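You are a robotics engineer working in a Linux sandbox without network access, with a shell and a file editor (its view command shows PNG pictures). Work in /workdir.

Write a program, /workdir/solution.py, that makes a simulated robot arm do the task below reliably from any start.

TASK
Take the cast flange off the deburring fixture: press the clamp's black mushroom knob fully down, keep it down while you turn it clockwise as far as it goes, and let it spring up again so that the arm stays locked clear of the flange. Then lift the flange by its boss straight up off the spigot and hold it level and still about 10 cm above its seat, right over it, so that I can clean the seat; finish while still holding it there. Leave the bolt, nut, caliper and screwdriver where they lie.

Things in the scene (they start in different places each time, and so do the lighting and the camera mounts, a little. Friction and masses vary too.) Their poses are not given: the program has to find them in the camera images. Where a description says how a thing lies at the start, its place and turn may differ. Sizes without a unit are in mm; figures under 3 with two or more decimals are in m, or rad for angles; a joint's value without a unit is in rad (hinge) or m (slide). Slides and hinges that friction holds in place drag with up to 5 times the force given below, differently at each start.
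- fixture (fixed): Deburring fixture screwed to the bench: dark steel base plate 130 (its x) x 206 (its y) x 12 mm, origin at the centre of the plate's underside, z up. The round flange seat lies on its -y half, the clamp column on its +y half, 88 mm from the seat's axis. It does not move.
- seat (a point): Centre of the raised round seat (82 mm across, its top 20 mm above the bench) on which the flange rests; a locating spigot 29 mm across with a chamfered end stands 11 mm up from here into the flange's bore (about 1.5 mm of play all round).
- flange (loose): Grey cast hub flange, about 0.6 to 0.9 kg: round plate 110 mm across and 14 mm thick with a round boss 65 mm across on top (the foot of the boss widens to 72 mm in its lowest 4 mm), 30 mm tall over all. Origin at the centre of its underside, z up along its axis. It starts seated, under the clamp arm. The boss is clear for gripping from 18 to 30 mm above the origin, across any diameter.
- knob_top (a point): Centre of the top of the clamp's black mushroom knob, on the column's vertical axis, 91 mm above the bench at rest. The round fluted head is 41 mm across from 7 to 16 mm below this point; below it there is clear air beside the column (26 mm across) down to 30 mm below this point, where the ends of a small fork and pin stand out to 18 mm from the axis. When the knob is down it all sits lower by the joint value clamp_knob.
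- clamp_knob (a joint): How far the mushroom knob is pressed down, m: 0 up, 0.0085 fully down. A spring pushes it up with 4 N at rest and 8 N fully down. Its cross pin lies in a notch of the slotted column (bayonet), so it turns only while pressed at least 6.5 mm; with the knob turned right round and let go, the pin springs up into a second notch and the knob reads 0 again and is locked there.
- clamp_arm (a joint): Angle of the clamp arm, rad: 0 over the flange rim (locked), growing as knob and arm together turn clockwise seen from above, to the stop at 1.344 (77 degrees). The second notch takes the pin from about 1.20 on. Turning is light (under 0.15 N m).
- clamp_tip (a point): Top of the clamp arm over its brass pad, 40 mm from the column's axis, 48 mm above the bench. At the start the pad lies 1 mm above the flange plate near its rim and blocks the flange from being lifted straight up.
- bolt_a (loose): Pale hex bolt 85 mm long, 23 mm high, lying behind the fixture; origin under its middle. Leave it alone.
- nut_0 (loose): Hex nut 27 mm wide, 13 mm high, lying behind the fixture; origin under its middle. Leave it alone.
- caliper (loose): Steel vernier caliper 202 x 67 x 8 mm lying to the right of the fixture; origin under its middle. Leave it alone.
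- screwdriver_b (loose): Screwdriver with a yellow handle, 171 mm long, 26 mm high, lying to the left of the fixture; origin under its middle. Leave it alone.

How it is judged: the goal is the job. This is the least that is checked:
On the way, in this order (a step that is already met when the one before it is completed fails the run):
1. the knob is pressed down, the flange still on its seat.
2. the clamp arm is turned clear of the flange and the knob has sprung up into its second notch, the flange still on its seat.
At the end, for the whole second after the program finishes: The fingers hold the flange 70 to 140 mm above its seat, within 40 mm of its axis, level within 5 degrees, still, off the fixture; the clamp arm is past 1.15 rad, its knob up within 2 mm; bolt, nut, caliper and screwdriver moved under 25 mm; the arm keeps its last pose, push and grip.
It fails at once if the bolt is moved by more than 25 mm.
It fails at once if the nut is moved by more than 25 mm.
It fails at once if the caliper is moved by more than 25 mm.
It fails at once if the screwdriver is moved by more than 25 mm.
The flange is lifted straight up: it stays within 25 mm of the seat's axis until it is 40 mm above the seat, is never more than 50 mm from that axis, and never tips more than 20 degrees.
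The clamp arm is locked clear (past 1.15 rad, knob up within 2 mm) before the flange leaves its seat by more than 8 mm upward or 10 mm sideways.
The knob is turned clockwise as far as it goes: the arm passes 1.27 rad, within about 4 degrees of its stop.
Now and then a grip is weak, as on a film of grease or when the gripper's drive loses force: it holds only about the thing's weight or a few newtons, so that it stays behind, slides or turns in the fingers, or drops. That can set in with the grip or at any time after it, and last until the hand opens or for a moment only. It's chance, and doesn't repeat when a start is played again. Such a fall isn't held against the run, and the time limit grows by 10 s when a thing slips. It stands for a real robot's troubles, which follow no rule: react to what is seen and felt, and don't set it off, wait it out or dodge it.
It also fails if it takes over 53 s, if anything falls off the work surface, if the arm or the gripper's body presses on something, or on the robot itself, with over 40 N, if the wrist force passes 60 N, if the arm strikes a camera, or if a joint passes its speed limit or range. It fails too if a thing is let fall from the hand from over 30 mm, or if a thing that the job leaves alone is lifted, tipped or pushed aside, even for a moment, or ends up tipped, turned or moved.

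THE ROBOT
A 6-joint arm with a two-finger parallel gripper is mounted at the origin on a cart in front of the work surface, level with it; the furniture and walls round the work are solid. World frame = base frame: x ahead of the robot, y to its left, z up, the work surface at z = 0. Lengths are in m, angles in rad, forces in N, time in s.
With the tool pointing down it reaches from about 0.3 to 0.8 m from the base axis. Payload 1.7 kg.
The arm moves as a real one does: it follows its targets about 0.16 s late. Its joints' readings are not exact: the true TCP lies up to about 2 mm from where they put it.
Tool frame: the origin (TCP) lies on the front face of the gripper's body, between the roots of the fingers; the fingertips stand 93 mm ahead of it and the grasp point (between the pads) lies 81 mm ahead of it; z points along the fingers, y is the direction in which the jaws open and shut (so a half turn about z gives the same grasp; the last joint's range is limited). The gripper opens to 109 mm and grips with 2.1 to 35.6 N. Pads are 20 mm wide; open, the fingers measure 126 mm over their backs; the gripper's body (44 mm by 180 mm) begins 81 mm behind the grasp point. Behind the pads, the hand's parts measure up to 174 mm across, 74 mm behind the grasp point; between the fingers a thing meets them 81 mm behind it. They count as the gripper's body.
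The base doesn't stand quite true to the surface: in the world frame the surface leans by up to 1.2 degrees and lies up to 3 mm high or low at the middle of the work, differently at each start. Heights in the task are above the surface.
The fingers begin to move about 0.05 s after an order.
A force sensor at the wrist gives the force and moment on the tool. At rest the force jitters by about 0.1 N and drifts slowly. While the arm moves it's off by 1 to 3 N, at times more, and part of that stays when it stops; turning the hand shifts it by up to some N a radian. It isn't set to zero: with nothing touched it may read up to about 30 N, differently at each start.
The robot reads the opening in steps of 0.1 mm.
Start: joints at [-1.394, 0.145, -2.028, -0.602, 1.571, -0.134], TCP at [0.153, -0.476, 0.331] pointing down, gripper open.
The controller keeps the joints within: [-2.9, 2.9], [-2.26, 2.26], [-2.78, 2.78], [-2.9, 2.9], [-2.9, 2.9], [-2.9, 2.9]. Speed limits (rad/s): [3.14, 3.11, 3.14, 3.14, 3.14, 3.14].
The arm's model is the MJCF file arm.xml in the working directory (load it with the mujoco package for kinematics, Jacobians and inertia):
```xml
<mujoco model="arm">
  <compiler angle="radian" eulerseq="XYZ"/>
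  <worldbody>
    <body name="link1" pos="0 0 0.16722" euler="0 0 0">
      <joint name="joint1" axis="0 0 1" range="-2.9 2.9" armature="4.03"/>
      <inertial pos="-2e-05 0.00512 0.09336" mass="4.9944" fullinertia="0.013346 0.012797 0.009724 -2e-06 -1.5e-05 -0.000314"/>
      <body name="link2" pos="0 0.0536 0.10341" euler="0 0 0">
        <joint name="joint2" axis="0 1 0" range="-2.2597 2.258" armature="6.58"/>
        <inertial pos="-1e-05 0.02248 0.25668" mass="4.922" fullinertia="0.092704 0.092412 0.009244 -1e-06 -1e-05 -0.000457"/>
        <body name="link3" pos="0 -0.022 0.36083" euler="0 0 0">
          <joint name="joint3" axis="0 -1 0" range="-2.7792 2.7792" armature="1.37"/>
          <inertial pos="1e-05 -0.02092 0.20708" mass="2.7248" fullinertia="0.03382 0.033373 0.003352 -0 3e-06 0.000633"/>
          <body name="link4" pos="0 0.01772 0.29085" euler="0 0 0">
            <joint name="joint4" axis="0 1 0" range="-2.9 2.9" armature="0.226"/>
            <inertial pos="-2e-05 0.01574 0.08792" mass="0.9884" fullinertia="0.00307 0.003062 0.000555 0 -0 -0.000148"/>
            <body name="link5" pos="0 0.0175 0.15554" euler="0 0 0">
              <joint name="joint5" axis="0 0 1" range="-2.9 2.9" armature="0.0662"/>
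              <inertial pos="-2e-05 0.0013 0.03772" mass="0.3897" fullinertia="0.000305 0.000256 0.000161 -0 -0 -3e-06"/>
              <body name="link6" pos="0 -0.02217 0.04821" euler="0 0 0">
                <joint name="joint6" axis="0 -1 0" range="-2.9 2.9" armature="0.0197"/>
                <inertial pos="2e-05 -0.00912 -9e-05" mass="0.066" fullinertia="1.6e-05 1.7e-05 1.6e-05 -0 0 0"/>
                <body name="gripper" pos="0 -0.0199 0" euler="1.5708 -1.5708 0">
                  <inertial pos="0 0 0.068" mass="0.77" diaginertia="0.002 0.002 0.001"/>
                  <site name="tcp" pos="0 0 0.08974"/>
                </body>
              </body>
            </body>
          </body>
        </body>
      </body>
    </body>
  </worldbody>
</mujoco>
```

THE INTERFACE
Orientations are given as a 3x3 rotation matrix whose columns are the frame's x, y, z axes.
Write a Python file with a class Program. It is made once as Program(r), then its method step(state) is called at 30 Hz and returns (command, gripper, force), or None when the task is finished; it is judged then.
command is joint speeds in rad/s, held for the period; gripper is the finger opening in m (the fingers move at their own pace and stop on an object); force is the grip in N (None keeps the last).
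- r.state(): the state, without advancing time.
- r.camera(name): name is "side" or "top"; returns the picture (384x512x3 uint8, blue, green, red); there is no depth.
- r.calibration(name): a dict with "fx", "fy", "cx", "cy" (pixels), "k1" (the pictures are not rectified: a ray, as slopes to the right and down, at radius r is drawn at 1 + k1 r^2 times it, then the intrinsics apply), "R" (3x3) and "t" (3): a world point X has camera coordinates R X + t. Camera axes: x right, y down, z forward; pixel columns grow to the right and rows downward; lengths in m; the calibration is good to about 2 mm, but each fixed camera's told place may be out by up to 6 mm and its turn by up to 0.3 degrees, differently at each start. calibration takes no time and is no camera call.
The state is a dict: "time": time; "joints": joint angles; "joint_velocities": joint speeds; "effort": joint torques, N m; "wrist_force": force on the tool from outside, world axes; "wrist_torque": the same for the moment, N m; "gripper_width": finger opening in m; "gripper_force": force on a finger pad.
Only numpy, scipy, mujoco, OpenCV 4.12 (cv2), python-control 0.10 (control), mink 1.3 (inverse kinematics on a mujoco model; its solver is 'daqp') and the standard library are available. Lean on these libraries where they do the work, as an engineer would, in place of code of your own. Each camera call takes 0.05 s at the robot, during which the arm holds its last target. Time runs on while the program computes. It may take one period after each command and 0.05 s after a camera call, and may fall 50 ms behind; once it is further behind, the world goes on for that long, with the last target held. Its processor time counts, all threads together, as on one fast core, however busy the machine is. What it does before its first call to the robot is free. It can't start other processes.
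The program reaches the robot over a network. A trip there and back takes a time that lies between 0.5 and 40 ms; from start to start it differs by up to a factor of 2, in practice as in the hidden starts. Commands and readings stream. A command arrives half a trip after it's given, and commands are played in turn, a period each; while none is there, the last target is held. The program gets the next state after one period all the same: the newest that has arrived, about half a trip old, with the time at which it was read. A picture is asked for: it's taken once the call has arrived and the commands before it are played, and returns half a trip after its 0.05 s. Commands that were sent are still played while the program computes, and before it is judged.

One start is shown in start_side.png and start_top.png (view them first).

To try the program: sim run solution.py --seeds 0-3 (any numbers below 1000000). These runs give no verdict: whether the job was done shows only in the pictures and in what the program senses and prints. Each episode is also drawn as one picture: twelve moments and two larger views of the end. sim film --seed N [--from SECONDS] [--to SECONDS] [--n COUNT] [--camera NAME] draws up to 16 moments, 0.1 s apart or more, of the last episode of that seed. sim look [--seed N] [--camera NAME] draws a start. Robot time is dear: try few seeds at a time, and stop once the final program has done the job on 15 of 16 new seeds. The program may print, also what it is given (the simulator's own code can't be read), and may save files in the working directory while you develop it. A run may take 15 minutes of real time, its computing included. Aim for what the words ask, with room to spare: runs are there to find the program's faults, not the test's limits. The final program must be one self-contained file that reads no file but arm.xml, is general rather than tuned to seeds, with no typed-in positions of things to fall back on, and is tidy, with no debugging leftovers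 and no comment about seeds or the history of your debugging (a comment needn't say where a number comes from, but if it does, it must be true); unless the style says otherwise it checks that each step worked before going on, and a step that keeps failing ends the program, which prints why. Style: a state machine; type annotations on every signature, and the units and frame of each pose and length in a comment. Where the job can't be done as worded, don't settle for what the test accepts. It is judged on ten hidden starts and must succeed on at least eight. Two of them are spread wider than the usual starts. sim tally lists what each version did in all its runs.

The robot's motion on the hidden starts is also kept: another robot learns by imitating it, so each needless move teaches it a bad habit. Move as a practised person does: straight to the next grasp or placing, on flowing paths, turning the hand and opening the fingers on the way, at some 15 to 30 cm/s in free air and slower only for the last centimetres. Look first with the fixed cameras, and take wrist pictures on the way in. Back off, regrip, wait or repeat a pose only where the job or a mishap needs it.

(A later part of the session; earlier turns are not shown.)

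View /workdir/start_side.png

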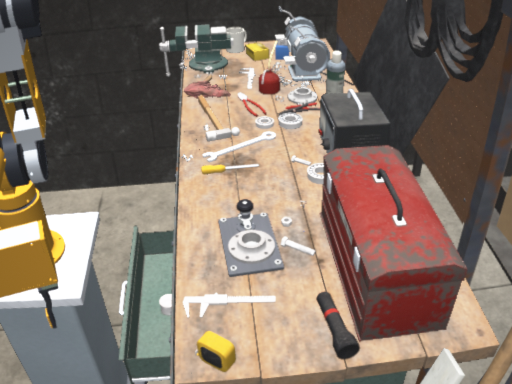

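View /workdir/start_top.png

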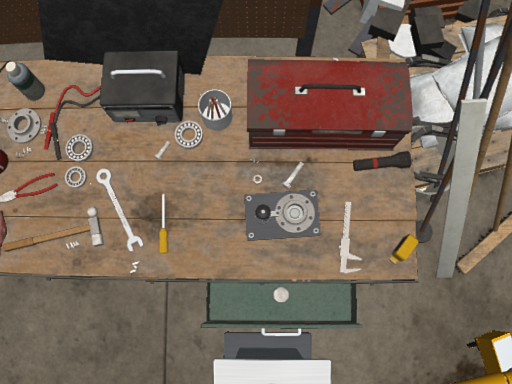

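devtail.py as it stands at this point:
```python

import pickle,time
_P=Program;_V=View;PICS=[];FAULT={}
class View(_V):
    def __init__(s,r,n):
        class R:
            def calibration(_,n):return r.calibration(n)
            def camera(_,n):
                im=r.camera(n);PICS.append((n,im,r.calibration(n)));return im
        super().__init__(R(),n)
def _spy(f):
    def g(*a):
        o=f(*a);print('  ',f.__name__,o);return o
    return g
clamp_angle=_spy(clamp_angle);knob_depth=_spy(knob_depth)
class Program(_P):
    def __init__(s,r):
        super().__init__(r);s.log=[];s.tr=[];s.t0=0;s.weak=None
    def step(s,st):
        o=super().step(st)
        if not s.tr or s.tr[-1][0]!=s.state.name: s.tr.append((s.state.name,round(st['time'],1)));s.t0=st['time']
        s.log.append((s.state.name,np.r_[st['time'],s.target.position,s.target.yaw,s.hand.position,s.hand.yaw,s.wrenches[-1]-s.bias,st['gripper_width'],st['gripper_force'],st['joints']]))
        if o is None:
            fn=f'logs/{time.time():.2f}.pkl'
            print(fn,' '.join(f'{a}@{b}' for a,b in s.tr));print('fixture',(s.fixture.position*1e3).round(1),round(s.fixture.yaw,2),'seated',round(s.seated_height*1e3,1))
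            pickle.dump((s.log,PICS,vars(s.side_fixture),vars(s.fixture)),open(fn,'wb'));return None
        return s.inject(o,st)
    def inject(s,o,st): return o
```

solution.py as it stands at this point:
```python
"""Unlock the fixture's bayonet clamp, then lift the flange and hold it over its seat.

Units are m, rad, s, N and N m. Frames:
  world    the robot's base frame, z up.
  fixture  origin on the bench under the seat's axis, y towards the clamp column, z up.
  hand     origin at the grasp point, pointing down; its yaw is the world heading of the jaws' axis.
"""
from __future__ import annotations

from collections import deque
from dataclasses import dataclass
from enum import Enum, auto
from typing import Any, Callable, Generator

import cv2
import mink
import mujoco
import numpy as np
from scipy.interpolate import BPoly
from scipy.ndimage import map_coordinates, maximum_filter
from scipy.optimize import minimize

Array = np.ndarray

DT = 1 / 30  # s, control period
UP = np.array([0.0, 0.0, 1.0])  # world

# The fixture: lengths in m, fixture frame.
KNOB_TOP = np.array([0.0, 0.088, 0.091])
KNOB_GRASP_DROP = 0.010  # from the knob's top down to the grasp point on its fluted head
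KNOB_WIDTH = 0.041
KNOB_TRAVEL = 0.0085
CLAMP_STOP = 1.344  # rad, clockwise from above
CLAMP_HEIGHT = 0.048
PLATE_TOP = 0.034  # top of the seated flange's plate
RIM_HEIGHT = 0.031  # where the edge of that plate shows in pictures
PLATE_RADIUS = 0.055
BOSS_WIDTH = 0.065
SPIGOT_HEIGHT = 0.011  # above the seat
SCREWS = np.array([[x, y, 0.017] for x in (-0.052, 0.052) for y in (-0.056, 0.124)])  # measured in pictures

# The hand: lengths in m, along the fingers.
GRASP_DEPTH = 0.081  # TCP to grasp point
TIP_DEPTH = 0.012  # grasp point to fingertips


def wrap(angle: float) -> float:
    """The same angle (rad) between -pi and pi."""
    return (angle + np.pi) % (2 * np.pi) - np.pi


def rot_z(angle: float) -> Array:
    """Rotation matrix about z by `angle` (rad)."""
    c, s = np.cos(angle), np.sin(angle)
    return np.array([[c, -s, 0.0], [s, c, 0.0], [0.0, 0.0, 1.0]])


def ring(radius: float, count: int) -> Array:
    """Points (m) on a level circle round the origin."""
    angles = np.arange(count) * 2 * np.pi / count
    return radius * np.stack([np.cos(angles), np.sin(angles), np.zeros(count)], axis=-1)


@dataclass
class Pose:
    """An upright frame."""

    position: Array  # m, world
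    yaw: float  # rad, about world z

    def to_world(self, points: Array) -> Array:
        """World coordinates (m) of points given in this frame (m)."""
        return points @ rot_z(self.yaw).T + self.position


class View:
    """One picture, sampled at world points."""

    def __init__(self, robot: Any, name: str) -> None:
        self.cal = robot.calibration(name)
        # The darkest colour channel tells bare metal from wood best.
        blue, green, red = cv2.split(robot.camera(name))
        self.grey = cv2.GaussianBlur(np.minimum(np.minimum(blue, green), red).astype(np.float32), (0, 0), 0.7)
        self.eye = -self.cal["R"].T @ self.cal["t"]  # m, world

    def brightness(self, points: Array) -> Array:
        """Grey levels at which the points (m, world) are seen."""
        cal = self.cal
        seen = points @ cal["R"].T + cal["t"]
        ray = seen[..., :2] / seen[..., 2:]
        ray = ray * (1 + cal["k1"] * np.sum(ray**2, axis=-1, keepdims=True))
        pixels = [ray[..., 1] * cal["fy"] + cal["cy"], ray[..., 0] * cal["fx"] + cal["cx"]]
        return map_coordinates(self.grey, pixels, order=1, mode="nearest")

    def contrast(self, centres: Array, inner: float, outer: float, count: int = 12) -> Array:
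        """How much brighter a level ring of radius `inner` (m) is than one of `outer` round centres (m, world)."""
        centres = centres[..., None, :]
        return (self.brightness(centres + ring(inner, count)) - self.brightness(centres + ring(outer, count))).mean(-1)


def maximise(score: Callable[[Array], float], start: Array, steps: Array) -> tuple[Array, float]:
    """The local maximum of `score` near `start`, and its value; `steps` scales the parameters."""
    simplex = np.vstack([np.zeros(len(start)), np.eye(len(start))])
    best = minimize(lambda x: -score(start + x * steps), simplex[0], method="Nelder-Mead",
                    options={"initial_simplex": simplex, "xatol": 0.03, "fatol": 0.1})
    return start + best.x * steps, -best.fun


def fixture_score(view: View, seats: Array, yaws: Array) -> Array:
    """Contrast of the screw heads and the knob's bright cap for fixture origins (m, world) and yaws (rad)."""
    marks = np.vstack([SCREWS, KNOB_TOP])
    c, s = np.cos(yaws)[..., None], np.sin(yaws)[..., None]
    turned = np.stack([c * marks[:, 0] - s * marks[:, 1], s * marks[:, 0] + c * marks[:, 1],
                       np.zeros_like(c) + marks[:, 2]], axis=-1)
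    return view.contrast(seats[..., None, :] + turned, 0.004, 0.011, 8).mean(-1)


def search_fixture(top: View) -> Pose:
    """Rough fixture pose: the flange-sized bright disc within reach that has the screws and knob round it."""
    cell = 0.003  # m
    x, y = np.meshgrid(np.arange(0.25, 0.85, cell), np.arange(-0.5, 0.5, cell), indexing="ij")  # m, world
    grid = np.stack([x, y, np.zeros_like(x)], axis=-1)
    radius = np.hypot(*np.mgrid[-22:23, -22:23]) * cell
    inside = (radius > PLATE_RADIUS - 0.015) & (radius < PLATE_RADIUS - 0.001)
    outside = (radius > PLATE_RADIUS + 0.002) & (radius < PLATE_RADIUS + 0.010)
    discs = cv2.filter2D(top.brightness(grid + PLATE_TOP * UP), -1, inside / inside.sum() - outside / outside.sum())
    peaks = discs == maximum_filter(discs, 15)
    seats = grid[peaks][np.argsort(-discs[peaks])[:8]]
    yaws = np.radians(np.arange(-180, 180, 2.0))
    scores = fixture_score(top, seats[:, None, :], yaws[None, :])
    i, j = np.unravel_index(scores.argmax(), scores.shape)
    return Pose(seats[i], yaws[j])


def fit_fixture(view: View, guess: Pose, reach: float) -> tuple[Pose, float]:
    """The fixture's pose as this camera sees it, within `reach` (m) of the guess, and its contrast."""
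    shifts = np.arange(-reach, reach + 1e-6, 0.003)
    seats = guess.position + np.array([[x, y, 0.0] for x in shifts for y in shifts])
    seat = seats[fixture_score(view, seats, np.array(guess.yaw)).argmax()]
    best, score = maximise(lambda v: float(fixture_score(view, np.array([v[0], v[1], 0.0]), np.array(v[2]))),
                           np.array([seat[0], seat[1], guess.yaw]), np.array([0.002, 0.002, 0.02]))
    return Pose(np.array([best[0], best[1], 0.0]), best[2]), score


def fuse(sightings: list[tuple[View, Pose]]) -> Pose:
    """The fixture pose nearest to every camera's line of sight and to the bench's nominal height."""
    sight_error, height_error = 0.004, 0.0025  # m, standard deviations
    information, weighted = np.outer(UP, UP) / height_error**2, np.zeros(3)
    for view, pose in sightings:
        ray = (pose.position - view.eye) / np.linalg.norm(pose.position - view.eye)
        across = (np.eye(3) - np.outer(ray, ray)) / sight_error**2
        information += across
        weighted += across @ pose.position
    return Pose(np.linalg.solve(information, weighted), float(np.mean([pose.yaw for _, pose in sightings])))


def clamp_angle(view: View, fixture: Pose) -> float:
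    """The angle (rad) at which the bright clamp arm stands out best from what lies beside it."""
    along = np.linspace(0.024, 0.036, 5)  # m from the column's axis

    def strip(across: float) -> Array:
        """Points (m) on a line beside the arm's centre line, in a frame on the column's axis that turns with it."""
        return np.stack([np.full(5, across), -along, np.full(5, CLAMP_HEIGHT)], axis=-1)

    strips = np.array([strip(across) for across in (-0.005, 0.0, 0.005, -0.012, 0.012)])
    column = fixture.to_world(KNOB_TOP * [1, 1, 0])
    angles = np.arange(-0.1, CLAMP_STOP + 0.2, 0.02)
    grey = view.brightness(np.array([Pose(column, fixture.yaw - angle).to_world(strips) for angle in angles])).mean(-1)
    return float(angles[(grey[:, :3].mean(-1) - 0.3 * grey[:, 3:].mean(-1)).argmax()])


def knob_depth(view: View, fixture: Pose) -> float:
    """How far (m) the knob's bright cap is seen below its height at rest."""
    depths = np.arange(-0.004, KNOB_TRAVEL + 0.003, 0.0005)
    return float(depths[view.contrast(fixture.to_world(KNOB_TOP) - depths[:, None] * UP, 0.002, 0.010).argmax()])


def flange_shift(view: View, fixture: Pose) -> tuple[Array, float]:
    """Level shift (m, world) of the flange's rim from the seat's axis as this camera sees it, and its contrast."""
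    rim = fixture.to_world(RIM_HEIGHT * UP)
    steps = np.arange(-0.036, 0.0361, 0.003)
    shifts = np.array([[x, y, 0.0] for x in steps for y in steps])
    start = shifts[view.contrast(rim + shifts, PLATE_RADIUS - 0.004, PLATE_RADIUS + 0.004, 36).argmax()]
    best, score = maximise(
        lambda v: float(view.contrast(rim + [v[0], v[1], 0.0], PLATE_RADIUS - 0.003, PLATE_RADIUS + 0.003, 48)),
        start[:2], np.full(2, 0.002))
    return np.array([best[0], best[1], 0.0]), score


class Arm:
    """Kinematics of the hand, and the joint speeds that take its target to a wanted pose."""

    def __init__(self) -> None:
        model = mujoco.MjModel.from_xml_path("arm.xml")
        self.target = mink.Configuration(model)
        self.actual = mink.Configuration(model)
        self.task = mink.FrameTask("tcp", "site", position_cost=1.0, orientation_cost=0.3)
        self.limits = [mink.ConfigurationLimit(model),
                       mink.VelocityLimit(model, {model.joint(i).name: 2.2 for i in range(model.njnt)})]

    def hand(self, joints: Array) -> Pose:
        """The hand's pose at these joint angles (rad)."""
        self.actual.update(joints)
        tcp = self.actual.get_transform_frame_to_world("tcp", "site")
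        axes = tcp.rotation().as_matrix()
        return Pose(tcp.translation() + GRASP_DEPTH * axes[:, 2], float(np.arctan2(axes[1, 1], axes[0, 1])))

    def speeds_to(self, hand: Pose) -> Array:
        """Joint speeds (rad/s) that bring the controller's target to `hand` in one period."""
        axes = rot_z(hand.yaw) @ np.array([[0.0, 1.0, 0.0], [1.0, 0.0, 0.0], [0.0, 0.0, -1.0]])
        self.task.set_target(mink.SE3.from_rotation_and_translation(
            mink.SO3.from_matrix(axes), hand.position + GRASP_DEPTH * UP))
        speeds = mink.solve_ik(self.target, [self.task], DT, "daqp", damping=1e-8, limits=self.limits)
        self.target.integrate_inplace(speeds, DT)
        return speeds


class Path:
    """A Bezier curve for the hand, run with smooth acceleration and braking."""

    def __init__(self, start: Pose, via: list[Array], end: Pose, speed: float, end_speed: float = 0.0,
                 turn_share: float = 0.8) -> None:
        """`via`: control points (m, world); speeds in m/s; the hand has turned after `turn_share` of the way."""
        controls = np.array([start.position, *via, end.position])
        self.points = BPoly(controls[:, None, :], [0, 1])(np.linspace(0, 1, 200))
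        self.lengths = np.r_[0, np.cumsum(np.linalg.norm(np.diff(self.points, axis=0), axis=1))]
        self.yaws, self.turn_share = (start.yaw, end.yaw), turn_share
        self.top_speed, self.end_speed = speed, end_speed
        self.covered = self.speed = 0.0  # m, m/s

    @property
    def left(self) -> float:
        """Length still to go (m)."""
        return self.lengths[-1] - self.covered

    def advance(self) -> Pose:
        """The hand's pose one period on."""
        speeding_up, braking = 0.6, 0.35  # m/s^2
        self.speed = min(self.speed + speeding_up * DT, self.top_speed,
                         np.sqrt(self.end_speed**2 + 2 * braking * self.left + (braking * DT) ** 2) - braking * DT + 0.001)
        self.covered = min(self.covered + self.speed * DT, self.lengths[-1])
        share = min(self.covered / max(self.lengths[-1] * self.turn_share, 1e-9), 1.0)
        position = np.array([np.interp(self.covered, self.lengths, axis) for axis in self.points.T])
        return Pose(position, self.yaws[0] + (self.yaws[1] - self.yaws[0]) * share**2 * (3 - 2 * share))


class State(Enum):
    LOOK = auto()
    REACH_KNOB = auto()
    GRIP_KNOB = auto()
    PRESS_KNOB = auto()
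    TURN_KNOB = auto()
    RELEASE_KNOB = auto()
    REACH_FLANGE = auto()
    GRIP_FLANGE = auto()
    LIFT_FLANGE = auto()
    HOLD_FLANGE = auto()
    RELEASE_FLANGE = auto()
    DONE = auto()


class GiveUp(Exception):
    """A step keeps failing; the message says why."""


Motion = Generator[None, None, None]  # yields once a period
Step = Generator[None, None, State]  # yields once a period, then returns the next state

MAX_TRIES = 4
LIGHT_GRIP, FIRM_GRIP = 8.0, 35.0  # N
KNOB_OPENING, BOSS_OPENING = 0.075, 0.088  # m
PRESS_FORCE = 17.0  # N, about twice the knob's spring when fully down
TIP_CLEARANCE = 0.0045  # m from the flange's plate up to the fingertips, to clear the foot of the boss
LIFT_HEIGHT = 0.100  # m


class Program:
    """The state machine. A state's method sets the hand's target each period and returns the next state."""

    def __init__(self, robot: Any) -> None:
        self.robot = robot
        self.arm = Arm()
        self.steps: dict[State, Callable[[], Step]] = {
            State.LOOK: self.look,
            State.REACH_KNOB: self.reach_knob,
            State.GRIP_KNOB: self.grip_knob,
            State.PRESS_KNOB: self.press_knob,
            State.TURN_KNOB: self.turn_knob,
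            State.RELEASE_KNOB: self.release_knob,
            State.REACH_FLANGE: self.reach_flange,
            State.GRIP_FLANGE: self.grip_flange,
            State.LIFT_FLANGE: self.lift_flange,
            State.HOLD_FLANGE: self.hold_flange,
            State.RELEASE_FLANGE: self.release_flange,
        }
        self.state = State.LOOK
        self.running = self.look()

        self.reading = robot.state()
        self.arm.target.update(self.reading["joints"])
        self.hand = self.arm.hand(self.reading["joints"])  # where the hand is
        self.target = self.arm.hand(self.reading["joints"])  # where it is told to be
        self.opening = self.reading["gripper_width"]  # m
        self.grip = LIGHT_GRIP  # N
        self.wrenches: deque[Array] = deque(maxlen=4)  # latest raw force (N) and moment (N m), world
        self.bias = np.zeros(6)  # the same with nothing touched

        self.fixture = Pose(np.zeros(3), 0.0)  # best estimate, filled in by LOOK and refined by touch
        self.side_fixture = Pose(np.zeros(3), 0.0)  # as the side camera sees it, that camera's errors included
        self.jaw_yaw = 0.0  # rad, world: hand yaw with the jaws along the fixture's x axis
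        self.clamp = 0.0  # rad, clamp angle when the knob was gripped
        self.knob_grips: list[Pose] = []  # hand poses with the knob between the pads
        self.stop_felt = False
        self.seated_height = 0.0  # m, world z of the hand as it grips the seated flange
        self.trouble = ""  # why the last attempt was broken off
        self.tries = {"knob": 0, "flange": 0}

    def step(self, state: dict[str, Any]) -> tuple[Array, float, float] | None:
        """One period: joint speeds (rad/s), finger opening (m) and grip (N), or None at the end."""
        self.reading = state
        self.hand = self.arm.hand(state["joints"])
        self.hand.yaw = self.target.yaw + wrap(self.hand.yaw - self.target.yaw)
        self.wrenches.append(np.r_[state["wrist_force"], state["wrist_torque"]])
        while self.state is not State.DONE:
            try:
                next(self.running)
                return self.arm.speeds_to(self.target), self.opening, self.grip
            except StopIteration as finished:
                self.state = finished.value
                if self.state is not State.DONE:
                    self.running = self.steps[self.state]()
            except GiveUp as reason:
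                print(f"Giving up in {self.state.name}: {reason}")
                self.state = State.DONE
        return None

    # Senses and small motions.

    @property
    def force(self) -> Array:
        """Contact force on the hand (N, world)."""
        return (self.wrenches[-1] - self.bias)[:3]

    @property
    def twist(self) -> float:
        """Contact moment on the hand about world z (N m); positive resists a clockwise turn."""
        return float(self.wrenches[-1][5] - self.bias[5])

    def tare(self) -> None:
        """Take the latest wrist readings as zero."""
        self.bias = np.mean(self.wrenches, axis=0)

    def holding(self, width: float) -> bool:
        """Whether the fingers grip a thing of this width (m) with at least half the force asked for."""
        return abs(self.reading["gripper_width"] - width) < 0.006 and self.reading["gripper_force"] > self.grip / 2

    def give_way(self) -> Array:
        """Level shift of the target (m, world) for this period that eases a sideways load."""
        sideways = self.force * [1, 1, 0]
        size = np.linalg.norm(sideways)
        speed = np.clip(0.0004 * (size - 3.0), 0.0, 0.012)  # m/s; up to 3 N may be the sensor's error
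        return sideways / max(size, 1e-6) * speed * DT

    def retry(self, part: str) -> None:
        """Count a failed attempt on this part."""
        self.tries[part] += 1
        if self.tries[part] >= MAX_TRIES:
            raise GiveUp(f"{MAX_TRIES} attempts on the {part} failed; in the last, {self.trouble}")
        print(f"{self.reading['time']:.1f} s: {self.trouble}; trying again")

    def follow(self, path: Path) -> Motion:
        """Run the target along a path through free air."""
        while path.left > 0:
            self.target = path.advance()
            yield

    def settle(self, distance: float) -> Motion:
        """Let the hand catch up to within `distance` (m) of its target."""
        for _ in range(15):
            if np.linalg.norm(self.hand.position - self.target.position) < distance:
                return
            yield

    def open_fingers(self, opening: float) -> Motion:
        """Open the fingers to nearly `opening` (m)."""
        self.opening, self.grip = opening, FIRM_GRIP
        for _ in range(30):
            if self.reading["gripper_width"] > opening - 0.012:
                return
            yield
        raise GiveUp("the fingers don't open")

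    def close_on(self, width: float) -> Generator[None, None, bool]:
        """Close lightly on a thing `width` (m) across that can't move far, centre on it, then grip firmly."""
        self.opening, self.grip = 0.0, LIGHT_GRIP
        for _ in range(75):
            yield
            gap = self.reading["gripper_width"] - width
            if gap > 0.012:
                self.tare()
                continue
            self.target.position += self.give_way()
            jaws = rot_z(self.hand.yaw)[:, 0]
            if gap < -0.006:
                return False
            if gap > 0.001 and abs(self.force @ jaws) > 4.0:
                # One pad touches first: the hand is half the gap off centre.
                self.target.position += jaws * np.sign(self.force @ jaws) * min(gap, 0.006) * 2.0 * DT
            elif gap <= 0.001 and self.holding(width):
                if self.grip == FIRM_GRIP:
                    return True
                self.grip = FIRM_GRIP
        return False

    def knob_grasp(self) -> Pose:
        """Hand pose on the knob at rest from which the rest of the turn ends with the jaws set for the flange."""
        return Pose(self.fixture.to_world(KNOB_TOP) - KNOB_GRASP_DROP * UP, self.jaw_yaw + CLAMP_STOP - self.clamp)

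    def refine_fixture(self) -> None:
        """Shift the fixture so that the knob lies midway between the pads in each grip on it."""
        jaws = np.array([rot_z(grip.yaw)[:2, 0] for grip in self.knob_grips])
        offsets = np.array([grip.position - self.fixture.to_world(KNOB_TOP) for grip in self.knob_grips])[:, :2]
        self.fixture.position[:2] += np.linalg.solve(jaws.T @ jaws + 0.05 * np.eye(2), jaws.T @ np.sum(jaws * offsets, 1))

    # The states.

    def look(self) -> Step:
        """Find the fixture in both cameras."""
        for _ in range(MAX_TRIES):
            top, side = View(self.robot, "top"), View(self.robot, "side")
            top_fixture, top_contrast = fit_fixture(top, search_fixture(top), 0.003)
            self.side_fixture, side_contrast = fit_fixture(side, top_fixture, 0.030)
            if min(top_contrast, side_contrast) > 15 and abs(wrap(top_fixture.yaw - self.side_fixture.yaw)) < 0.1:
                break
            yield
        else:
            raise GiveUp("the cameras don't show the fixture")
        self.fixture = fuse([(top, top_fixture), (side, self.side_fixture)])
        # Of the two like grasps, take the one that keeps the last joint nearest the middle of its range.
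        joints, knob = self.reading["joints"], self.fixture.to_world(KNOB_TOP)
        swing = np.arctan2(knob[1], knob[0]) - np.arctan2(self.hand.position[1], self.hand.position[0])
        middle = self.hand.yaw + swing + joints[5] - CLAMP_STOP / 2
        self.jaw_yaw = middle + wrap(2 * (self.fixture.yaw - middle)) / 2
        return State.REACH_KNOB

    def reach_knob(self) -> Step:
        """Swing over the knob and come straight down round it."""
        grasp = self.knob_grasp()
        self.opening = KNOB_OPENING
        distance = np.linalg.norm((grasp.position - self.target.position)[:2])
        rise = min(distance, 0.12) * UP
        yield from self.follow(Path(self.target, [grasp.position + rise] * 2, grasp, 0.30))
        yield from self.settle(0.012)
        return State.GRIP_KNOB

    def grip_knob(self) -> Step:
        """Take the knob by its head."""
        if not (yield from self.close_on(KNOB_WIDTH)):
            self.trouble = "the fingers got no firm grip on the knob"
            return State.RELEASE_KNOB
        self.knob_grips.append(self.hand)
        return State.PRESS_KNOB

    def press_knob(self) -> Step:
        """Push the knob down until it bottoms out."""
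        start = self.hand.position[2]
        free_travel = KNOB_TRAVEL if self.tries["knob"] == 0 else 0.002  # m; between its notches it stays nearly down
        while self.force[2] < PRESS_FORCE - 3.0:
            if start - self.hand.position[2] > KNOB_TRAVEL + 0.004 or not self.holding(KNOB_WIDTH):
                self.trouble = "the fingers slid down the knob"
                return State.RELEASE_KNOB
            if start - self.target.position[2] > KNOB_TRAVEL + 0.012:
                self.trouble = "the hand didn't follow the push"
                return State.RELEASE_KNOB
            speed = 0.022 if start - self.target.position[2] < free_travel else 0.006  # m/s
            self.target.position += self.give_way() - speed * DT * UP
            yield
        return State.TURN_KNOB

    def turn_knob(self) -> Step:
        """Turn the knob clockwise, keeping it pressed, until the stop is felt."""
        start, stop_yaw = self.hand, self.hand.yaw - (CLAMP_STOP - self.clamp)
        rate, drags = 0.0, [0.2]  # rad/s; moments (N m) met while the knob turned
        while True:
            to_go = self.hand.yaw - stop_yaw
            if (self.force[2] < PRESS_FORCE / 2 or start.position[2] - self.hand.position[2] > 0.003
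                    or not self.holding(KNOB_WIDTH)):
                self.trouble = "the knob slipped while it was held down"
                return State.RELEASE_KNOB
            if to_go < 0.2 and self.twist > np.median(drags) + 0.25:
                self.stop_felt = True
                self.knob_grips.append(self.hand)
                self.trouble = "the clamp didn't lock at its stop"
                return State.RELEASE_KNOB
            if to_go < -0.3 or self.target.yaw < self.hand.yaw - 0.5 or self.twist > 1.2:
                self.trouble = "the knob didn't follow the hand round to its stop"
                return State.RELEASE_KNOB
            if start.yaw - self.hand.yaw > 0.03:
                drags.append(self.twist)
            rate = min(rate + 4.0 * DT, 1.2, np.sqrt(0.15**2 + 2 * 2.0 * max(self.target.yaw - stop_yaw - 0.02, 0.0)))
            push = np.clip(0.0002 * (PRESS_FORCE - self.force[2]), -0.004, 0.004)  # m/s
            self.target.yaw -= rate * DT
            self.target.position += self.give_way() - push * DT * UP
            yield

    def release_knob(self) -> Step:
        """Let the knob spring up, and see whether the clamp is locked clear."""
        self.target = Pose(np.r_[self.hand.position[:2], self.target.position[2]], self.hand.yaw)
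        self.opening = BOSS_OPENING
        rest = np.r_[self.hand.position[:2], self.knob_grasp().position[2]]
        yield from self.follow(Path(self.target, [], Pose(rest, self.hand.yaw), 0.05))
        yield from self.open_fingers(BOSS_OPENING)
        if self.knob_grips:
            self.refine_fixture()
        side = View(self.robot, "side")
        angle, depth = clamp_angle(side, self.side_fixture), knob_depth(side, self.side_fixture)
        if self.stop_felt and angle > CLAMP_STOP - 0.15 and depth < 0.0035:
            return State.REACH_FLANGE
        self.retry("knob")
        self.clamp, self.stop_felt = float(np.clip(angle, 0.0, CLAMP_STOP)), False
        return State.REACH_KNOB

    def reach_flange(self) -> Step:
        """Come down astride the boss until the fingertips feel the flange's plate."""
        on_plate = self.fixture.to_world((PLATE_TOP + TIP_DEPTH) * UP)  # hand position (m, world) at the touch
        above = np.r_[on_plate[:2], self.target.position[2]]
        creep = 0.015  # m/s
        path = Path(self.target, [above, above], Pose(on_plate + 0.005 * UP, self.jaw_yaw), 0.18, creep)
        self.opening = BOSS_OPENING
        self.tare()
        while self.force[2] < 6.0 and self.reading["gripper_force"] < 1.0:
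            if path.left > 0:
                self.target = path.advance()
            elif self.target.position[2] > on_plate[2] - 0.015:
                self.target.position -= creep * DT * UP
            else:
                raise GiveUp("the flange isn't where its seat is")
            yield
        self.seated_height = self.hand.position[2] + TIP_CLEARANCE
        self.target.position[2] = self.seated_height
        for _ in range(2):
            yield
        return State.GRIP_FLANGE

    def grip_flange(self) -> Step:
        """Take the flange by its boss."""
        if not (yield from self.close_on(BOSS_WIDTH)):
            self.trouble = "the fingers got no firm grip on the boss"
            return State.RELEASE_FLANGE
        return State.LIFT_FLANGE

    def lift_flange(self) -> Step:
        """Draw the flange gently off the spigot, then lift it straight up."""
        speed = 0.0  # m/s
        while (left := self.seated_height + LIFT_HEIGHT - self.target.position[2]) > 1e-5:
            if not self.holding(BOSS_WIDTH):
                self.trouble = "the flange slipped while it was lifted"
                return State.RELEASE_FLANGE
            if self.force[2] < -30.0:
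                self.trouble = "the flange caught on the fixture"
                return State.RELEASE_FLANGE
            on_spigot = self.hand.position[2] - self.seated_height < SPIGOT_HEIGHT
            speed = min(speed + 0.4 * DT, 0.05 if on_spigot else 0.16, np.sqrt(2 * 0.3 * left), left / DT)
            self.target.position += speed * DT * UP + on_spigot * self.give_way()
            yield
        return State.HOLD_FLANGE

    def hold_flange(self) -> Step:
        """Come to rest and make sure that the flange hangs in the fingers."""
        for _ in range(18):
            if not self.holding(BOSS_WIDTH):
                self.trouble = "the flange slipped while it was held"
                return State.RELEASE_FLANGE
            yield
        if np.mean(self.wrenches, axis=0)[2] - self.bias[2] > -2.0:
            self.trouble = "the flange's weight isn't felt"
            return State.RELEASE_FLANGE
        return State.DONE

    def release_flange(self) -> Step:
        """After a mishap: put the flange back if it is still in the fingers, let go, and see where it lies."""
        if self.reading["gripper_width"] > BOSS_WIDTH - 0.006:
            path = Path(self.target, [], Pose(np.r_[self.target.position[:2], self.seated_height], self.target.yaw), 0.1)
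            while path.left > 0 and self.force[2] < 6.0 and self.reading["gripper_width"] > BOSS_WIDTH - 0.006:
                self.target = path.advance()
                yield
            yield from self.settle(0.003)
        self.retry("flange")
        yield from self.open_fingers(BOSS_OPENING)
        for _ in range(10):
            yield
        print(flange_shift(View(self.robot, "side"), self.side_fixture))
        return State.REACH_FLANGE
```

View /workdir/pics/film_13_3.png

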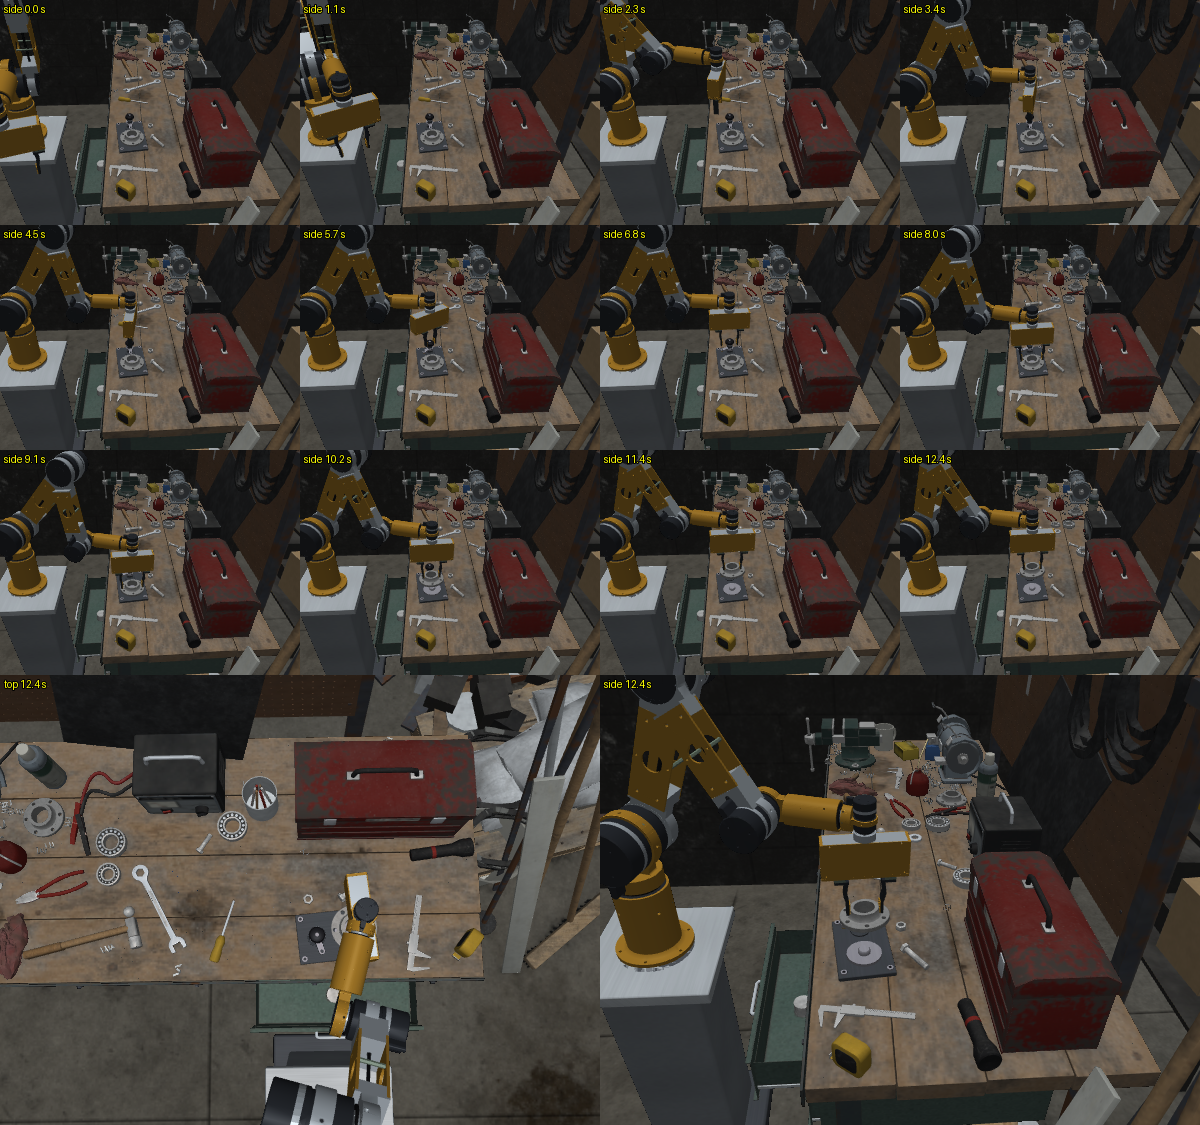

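```bash
cd /workdir; python - <<'E'
p=open('prog.py').read()
def rep(a,b):
    global p
    assert p.count(a)==1,a
    p=p.replace(a,b)
rep("""        self.wrenches: deque[Array] = deque(maxlen=4)  # latest raw force (N) and moment (N m), world
        self.bias = np.zeros(6)  # the same with nothing touched
""","""        self.wrench = np.zeros(6)  # raw wrist force (N) and moment (N m), world
        self.free_wrenches: deque[Array] = deque(maxlen=4)  # the latest of these with the pads untouched
        self.bias = np.zeros(6)  # the one that counts as zero
""")
rep("""        self.wrenches.append(np.r_[state["wrist_force"], state["wrist_torque"]])
""","""        self.wrench = np.r_[state["wrist_force"], state["wrist_torque"]]
        if state["gripper_force"] < 0.1:
            self.free_wrenches.append(self.wrench)
""")
p=p.replace("self.wrenches[-1]","self.wrench")
rep('''Take the latest wrist readings as zero."""
        self.bias = np.mean(self.wrenches, axis=0)''','''Take the latest wrist readings without contact as zero."""
        self.bias = np.mean(self.free_wrenches, axis=0)''')
rep("0.0004 * (size - 3.0), 0.0, 0.012)  # m/s; up to 3 N may be the sensor's error","0.0006 * (size - 2.0), 0.0, 0.015)  # m/s; the first 2 N may be the sensor's error")
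rep("PRESS_FORCE = 17.0","PRESS_FORCE = 18.0")
rep("self.force[2] < PRESS_FORCE - 3.0","self.force[2] < PRESS_FORCE - 4.0")
rep("TIP_CLEARANCE = 0.0045","TIP_CLEARANCE = 0.0055")
rep("""            if (self.force[2] < PRESS_FORCE / 2 or start.position[2] - self.hand.position[2] > 0.003
                    or not self.holding(KNOB_WIDTH)):""","""            if abs(start.position[2] - self.hand.position[2]) > 0.002 or not self.holding(KNOB_WIDTH):""")
rep("rate + 4.0 * DT, 1.2,","rate + 3.0 * DT, 1.0,")
rep("0.0002 * (PRESS_FORCE - self.force[2]), -0.004, 0.004","0.0005 * (PRESS_FORCE - self.force[2]), -0.008, 0.008")
rep("""                self.stop_felt = True
""","""                self.stop_felt, self.target.yaw = True, self.hand.yaw
""")
rep("""        self.target = Pose(np.r_[self.hand.position[:2], self.target.position[2]], self.hand.yaw)
        self.opening = BOSS_OPENING
        rest = np.r_[self.hand.position[:2], self.knob_grasp().position[2]]
        yield from self.follow(Path(self.target, [], Pose(rest, self.hand.yaw), 0.05))
""","""        rest = Pose(np.r_[self.hand.position[:2], self.knob_grasp().position[2]], self.target.yaw)
        path = Path(self.target, [], rest, 0.05)
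        for _ in range(2):  # take the load off before the fingers open
            self.target = path.advance()
            yield
        self.opening = BOSS_OPENING
        yield from self.follow(path)
""")
rep("""        for _ in range(18):
            if not""","""        loads = []  # N
        for _ in range(18):
            loads.append(-self.force[2])
            if not""")
rep("if np.mean(self.wrenches, axis=0)[2] - self.bias[2] > -2.0:","if np.median(loads) < 2.0:")
i=p.index("        if self.reading[\"gripper_width\"] > BOSS_WIDTH - 0.006:\n");j=p.index('        self.retry("flange")')
p=p[:i]+'''        speed = 0.0  # m/s
        while self.reading["gripper_width"] > BOSS_WIDTH - 0.006 and self.force[2] < 4.0:
            height = self.target.position[2] - self.seated_height
            if height < -0.005:
                break
            speed = min(speed + 0.6 * DT, 0.12, np.sqrt(0.015**2 + 2 * 0.3 * max(height - 2 * SPIGOT_HEIGHT, 0.0)))
            self.target.position += self.give_way() - speed * DT * UP
            yield
        self.target.position[2] = max(self.target.position[2], self.hand.position[2])
'''+p[j:]
open('prog.py','w').write(p)
E
sed -i 's/^KNOB_GRASP_DROP = 0.010/KNOB_GRASP_DROP = 0.011/' head.py; sed -i 's/s.wrenches\[-1\]/s.wrench/' devtail.py
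cat > inj.py <<'E'
_Q=Program
class Program(_Q):
    plan=PLAN;n=0
    def step(s,st):
        if s.weak: st=dict(st,gripper_force=35. if st['gripper_force']>.5 else 0.)
        return super().step(st)
    def inject(s,o,st):
        if s.weak and o[1]>.05: s.weak=None
        if not s.weak and s.n<len(s.plan) and s.state.name==s.plan[s.n][0] and st['time']-s.t0>=s.plan[s.n][1]:
            s.weak=True;s.n+=1;print('INJECT',s.state.name,round(st['time'],2),round(s.hand.position[2]*1e3))
        return (o[0],o[1],2.1) if s.weak else o
E
cat > mk.sh <<'E'
cat head.py vis2.py arm.py prog.py > solution.py; cat solution.py devtail.py > dev.py
(cat dev.py; echo "PLAN=$1"; cat inj.py) > dev_inj.py
E
sh mk.sh "[('TURN_KNOB',.7),('HOLD_FLANGE',.2),('LIFT_FLANGE',.9)]"; sim run dev_inj.py --seeds 4-6
```

```text
seed 4: ran (25.41 s)
  peaks (forces smoothed over 0.04 s; joint_speed as a share of its limit): {'wrist_N': 25.41, 'joint_speed': 0.53}
  printed:
    INJECT TURN_KNOB 5.43 73
       clamp_angle 0.3800000000000001
       knob_depth 0.006
    6.1 s: the knob slipped while it was held down; trying again
       clamp_angle 1.3200000000000003
       knob_depth 0.0
    INJECT HOLD_FLANGE 13.25 152
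    13.3 s: the flange slipped while it was held; trying again
    (array([-0.00153135,  0.00129364,  0.        ]), np.float64(57.518428802490234))
    INJECT LIFT_FLANGE 16.93 106
    17.0 s: the flange slipped while it was lifted; trying again
    (array([0.00052284, 0.00132969, 0.        ]), np.float64(57.885005950927734))
    20.1 s: the flange slipped while it was lifted; trying again
    (array([ 0.00258301, -0.00010323,  0.        ]), np.float64(52.2596321105957))
    logs/1799223744.03.pkl REACH_KNOB@0.0 GRIP_KNOB@3.6 PRESS_KNOB@4.0 TURN_KNOB@4.7 RELEASE_KNOB@5.7 REACH_KNOB@6.1 GRIP_KNOB@6.3 PRESS_KNOB@6.7 TURN_KNOB@7.9 RELEASE_KNOB@9.3 REACH_FLANGE@9.8 GRIP_FLANGE@11.4 LIFT_FLANGE@11.8 HOLD_FLANGE@13.0 RELEASE_FLANGE@13.3 REACH_FLANGE@14.1 GRIP_FLANGE@15.7 LIFT_FLANGE@16.0 RELEASE_FLANGE@17.0 REACH_FLANGE@17.8 GRIP_FLANGE@19.3 LIFT_FLANGE@19.6 RELEASE_FLANGE@20.1 REACH_FLANGE@20.8 GRIP_FLANGE@21.9 LIFT_FLANGE@22.2 HOLD_FLANGE@23.5 DONE@24.1
    fixture [557.5  31.6  -0.7] -0.51 seated 52.1
seed 5: ran (22.8 s, 0.08 s of it while the program computed)
  peaks (forces smoothed over 0.04 s; joint_speed as a share of its limit): {'wrist_N': 21.71, 'joint_speed': 0.46}
  printed:
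    INJECT TURN_KNOB 5.23 73
       clamp_angle 0.40000000000000013
       knob_depth 0.0055
    5.8 s: the knob slipped while it was held down; trying again
       clamp_angle 1.3400000000000003
       knob_depth -0.0005
    INJECT HOLD_FLANGE 13.43 146
    13.5 s: the flange slipped while it was held; trying again
    (array([-0.00044277,  0.01031742,  0.        ]), np.float64(34.454742431640625))
    INJECT LIFT_FLANGE 16.94 104
    17.0 s: the flange slipped while it was lifted; trying again
    (array([-0.00012015,  0.0154753 ,  0.        ]), np.float64(32.73086929321289))
    19.8 s: the flange slipped while it was lifted; trying again
    (array([0.00124257, 0.01572589, 0.        ]), np.float64(30.32195472717285))
    Giving up in RELEASE_FLANGE: 4 attempts on the flange failed; in the last, the fingers got no firm grip on the boss
    logs/1799223732.12.pkl REACH_KNOB@0.0 GRIP_KNOB@3.4 PRESS_KNOB@3.8 TURN_KNOB@4.5 RELEASE_KNOB@5.4 REACH_KNOB@5.8 GRIP_KNOB@6.0 PRESS_KNOB@6.4 TURN_KNOB@7.7 RELEASE_KNOB@9.2 REACH_FLANGE@9.6 GRIP_FLANGE@11.7 LIFT_FLANGE@12.0 HOLD_FLANGE@13.2 RELEASE_FLANGE@13.5 REACH_FLANGE@14.3 GRIP_FLANGE@15.7 LIFT_FLANGE@16.0 RELEASE_FLANGE@17.0 REACH_FLANGE@17.8 GRIP_FLANGE@19.1 LIFT_FLANGE@19.5 RELEASE_FLANGE@19.8 REACH_FLANGE@20.4 GRIP_FLANGE@21.1 DONE@21.5
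    fixture [ 5.404e+02 -4.230e+01  1.000e-01] -0.26 seated 57.1
seed 6: ran (23.24 s)
  peaks (forces smoothed over 0.04 s; joint_speed as a share of its limit): {'wrist_N': 28.67, 'joint_speed': 0.32}
  printed:
    INJECT TURN_KNOB 5.34 74
       clamp_angle 0.42000000000000015
       knob_depth 0.0055
    5.8 s: the knob slipped while it was held down; trying again
       clamp_angle 1.3000000000000003
       knob_depth -0.0005
    INJECT HOLD_FLANGE 13.16 151
    13.3 s: the flange slipped while it was held; trying again
    (array([-0.00012864, -0.00186905,  0.        ]), np.float64(71.2078628540039))
    INJECT LIFT_FLANGE 17.1 100
    17.2 s: the flange slipped while it was lifted; trying again
    (array([ 0.00023384, -0.0017808 ,  0.        ]), np.float64(71.21918487548828))
    logs/1799223723.88.pkl REACH_KNOB@0.0 GRIP_KNOB@3.2 PRESS_KNOB@3.6 TURN_KNOB@4.6 RELEASE_KNOB@5.4 REACH_KNOB@5.8 GRIP_KNOB@6.0 PRESS_KNOB@6.5 TURN_KNOB@7.8 RELEASE_KNOB@9.2 REACH_FLANGE@9.7 GRIP_FLANGE@11.4 LIFT_FLANGE@11.7 HOLD_FLANGE@13.0 RELEASE_FLANGE@13.3 REACH_FLANGE@14.1 GRIP_FLANGE@15.9 LIFT_FLANGE@16.2 RELEASE_FLANGE@17.2 REACH_FLANGE@18.0 GRIP_FLANGE@19.7 LIFT_FLANGE@20.1 HOLD_FLANGE@21.3 DONE@21.9
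    fixture [560.2 -83.6   1.2] -0.15 seated 51.5
seed 4 drawn, picture: /workdir/pics/film_16_4.png
seed 5 drawn, picture: /workdir/pics/film_16_5.png
seed 6 drawn, picture: /workdir/pics/film_16_6.png
3 run
```

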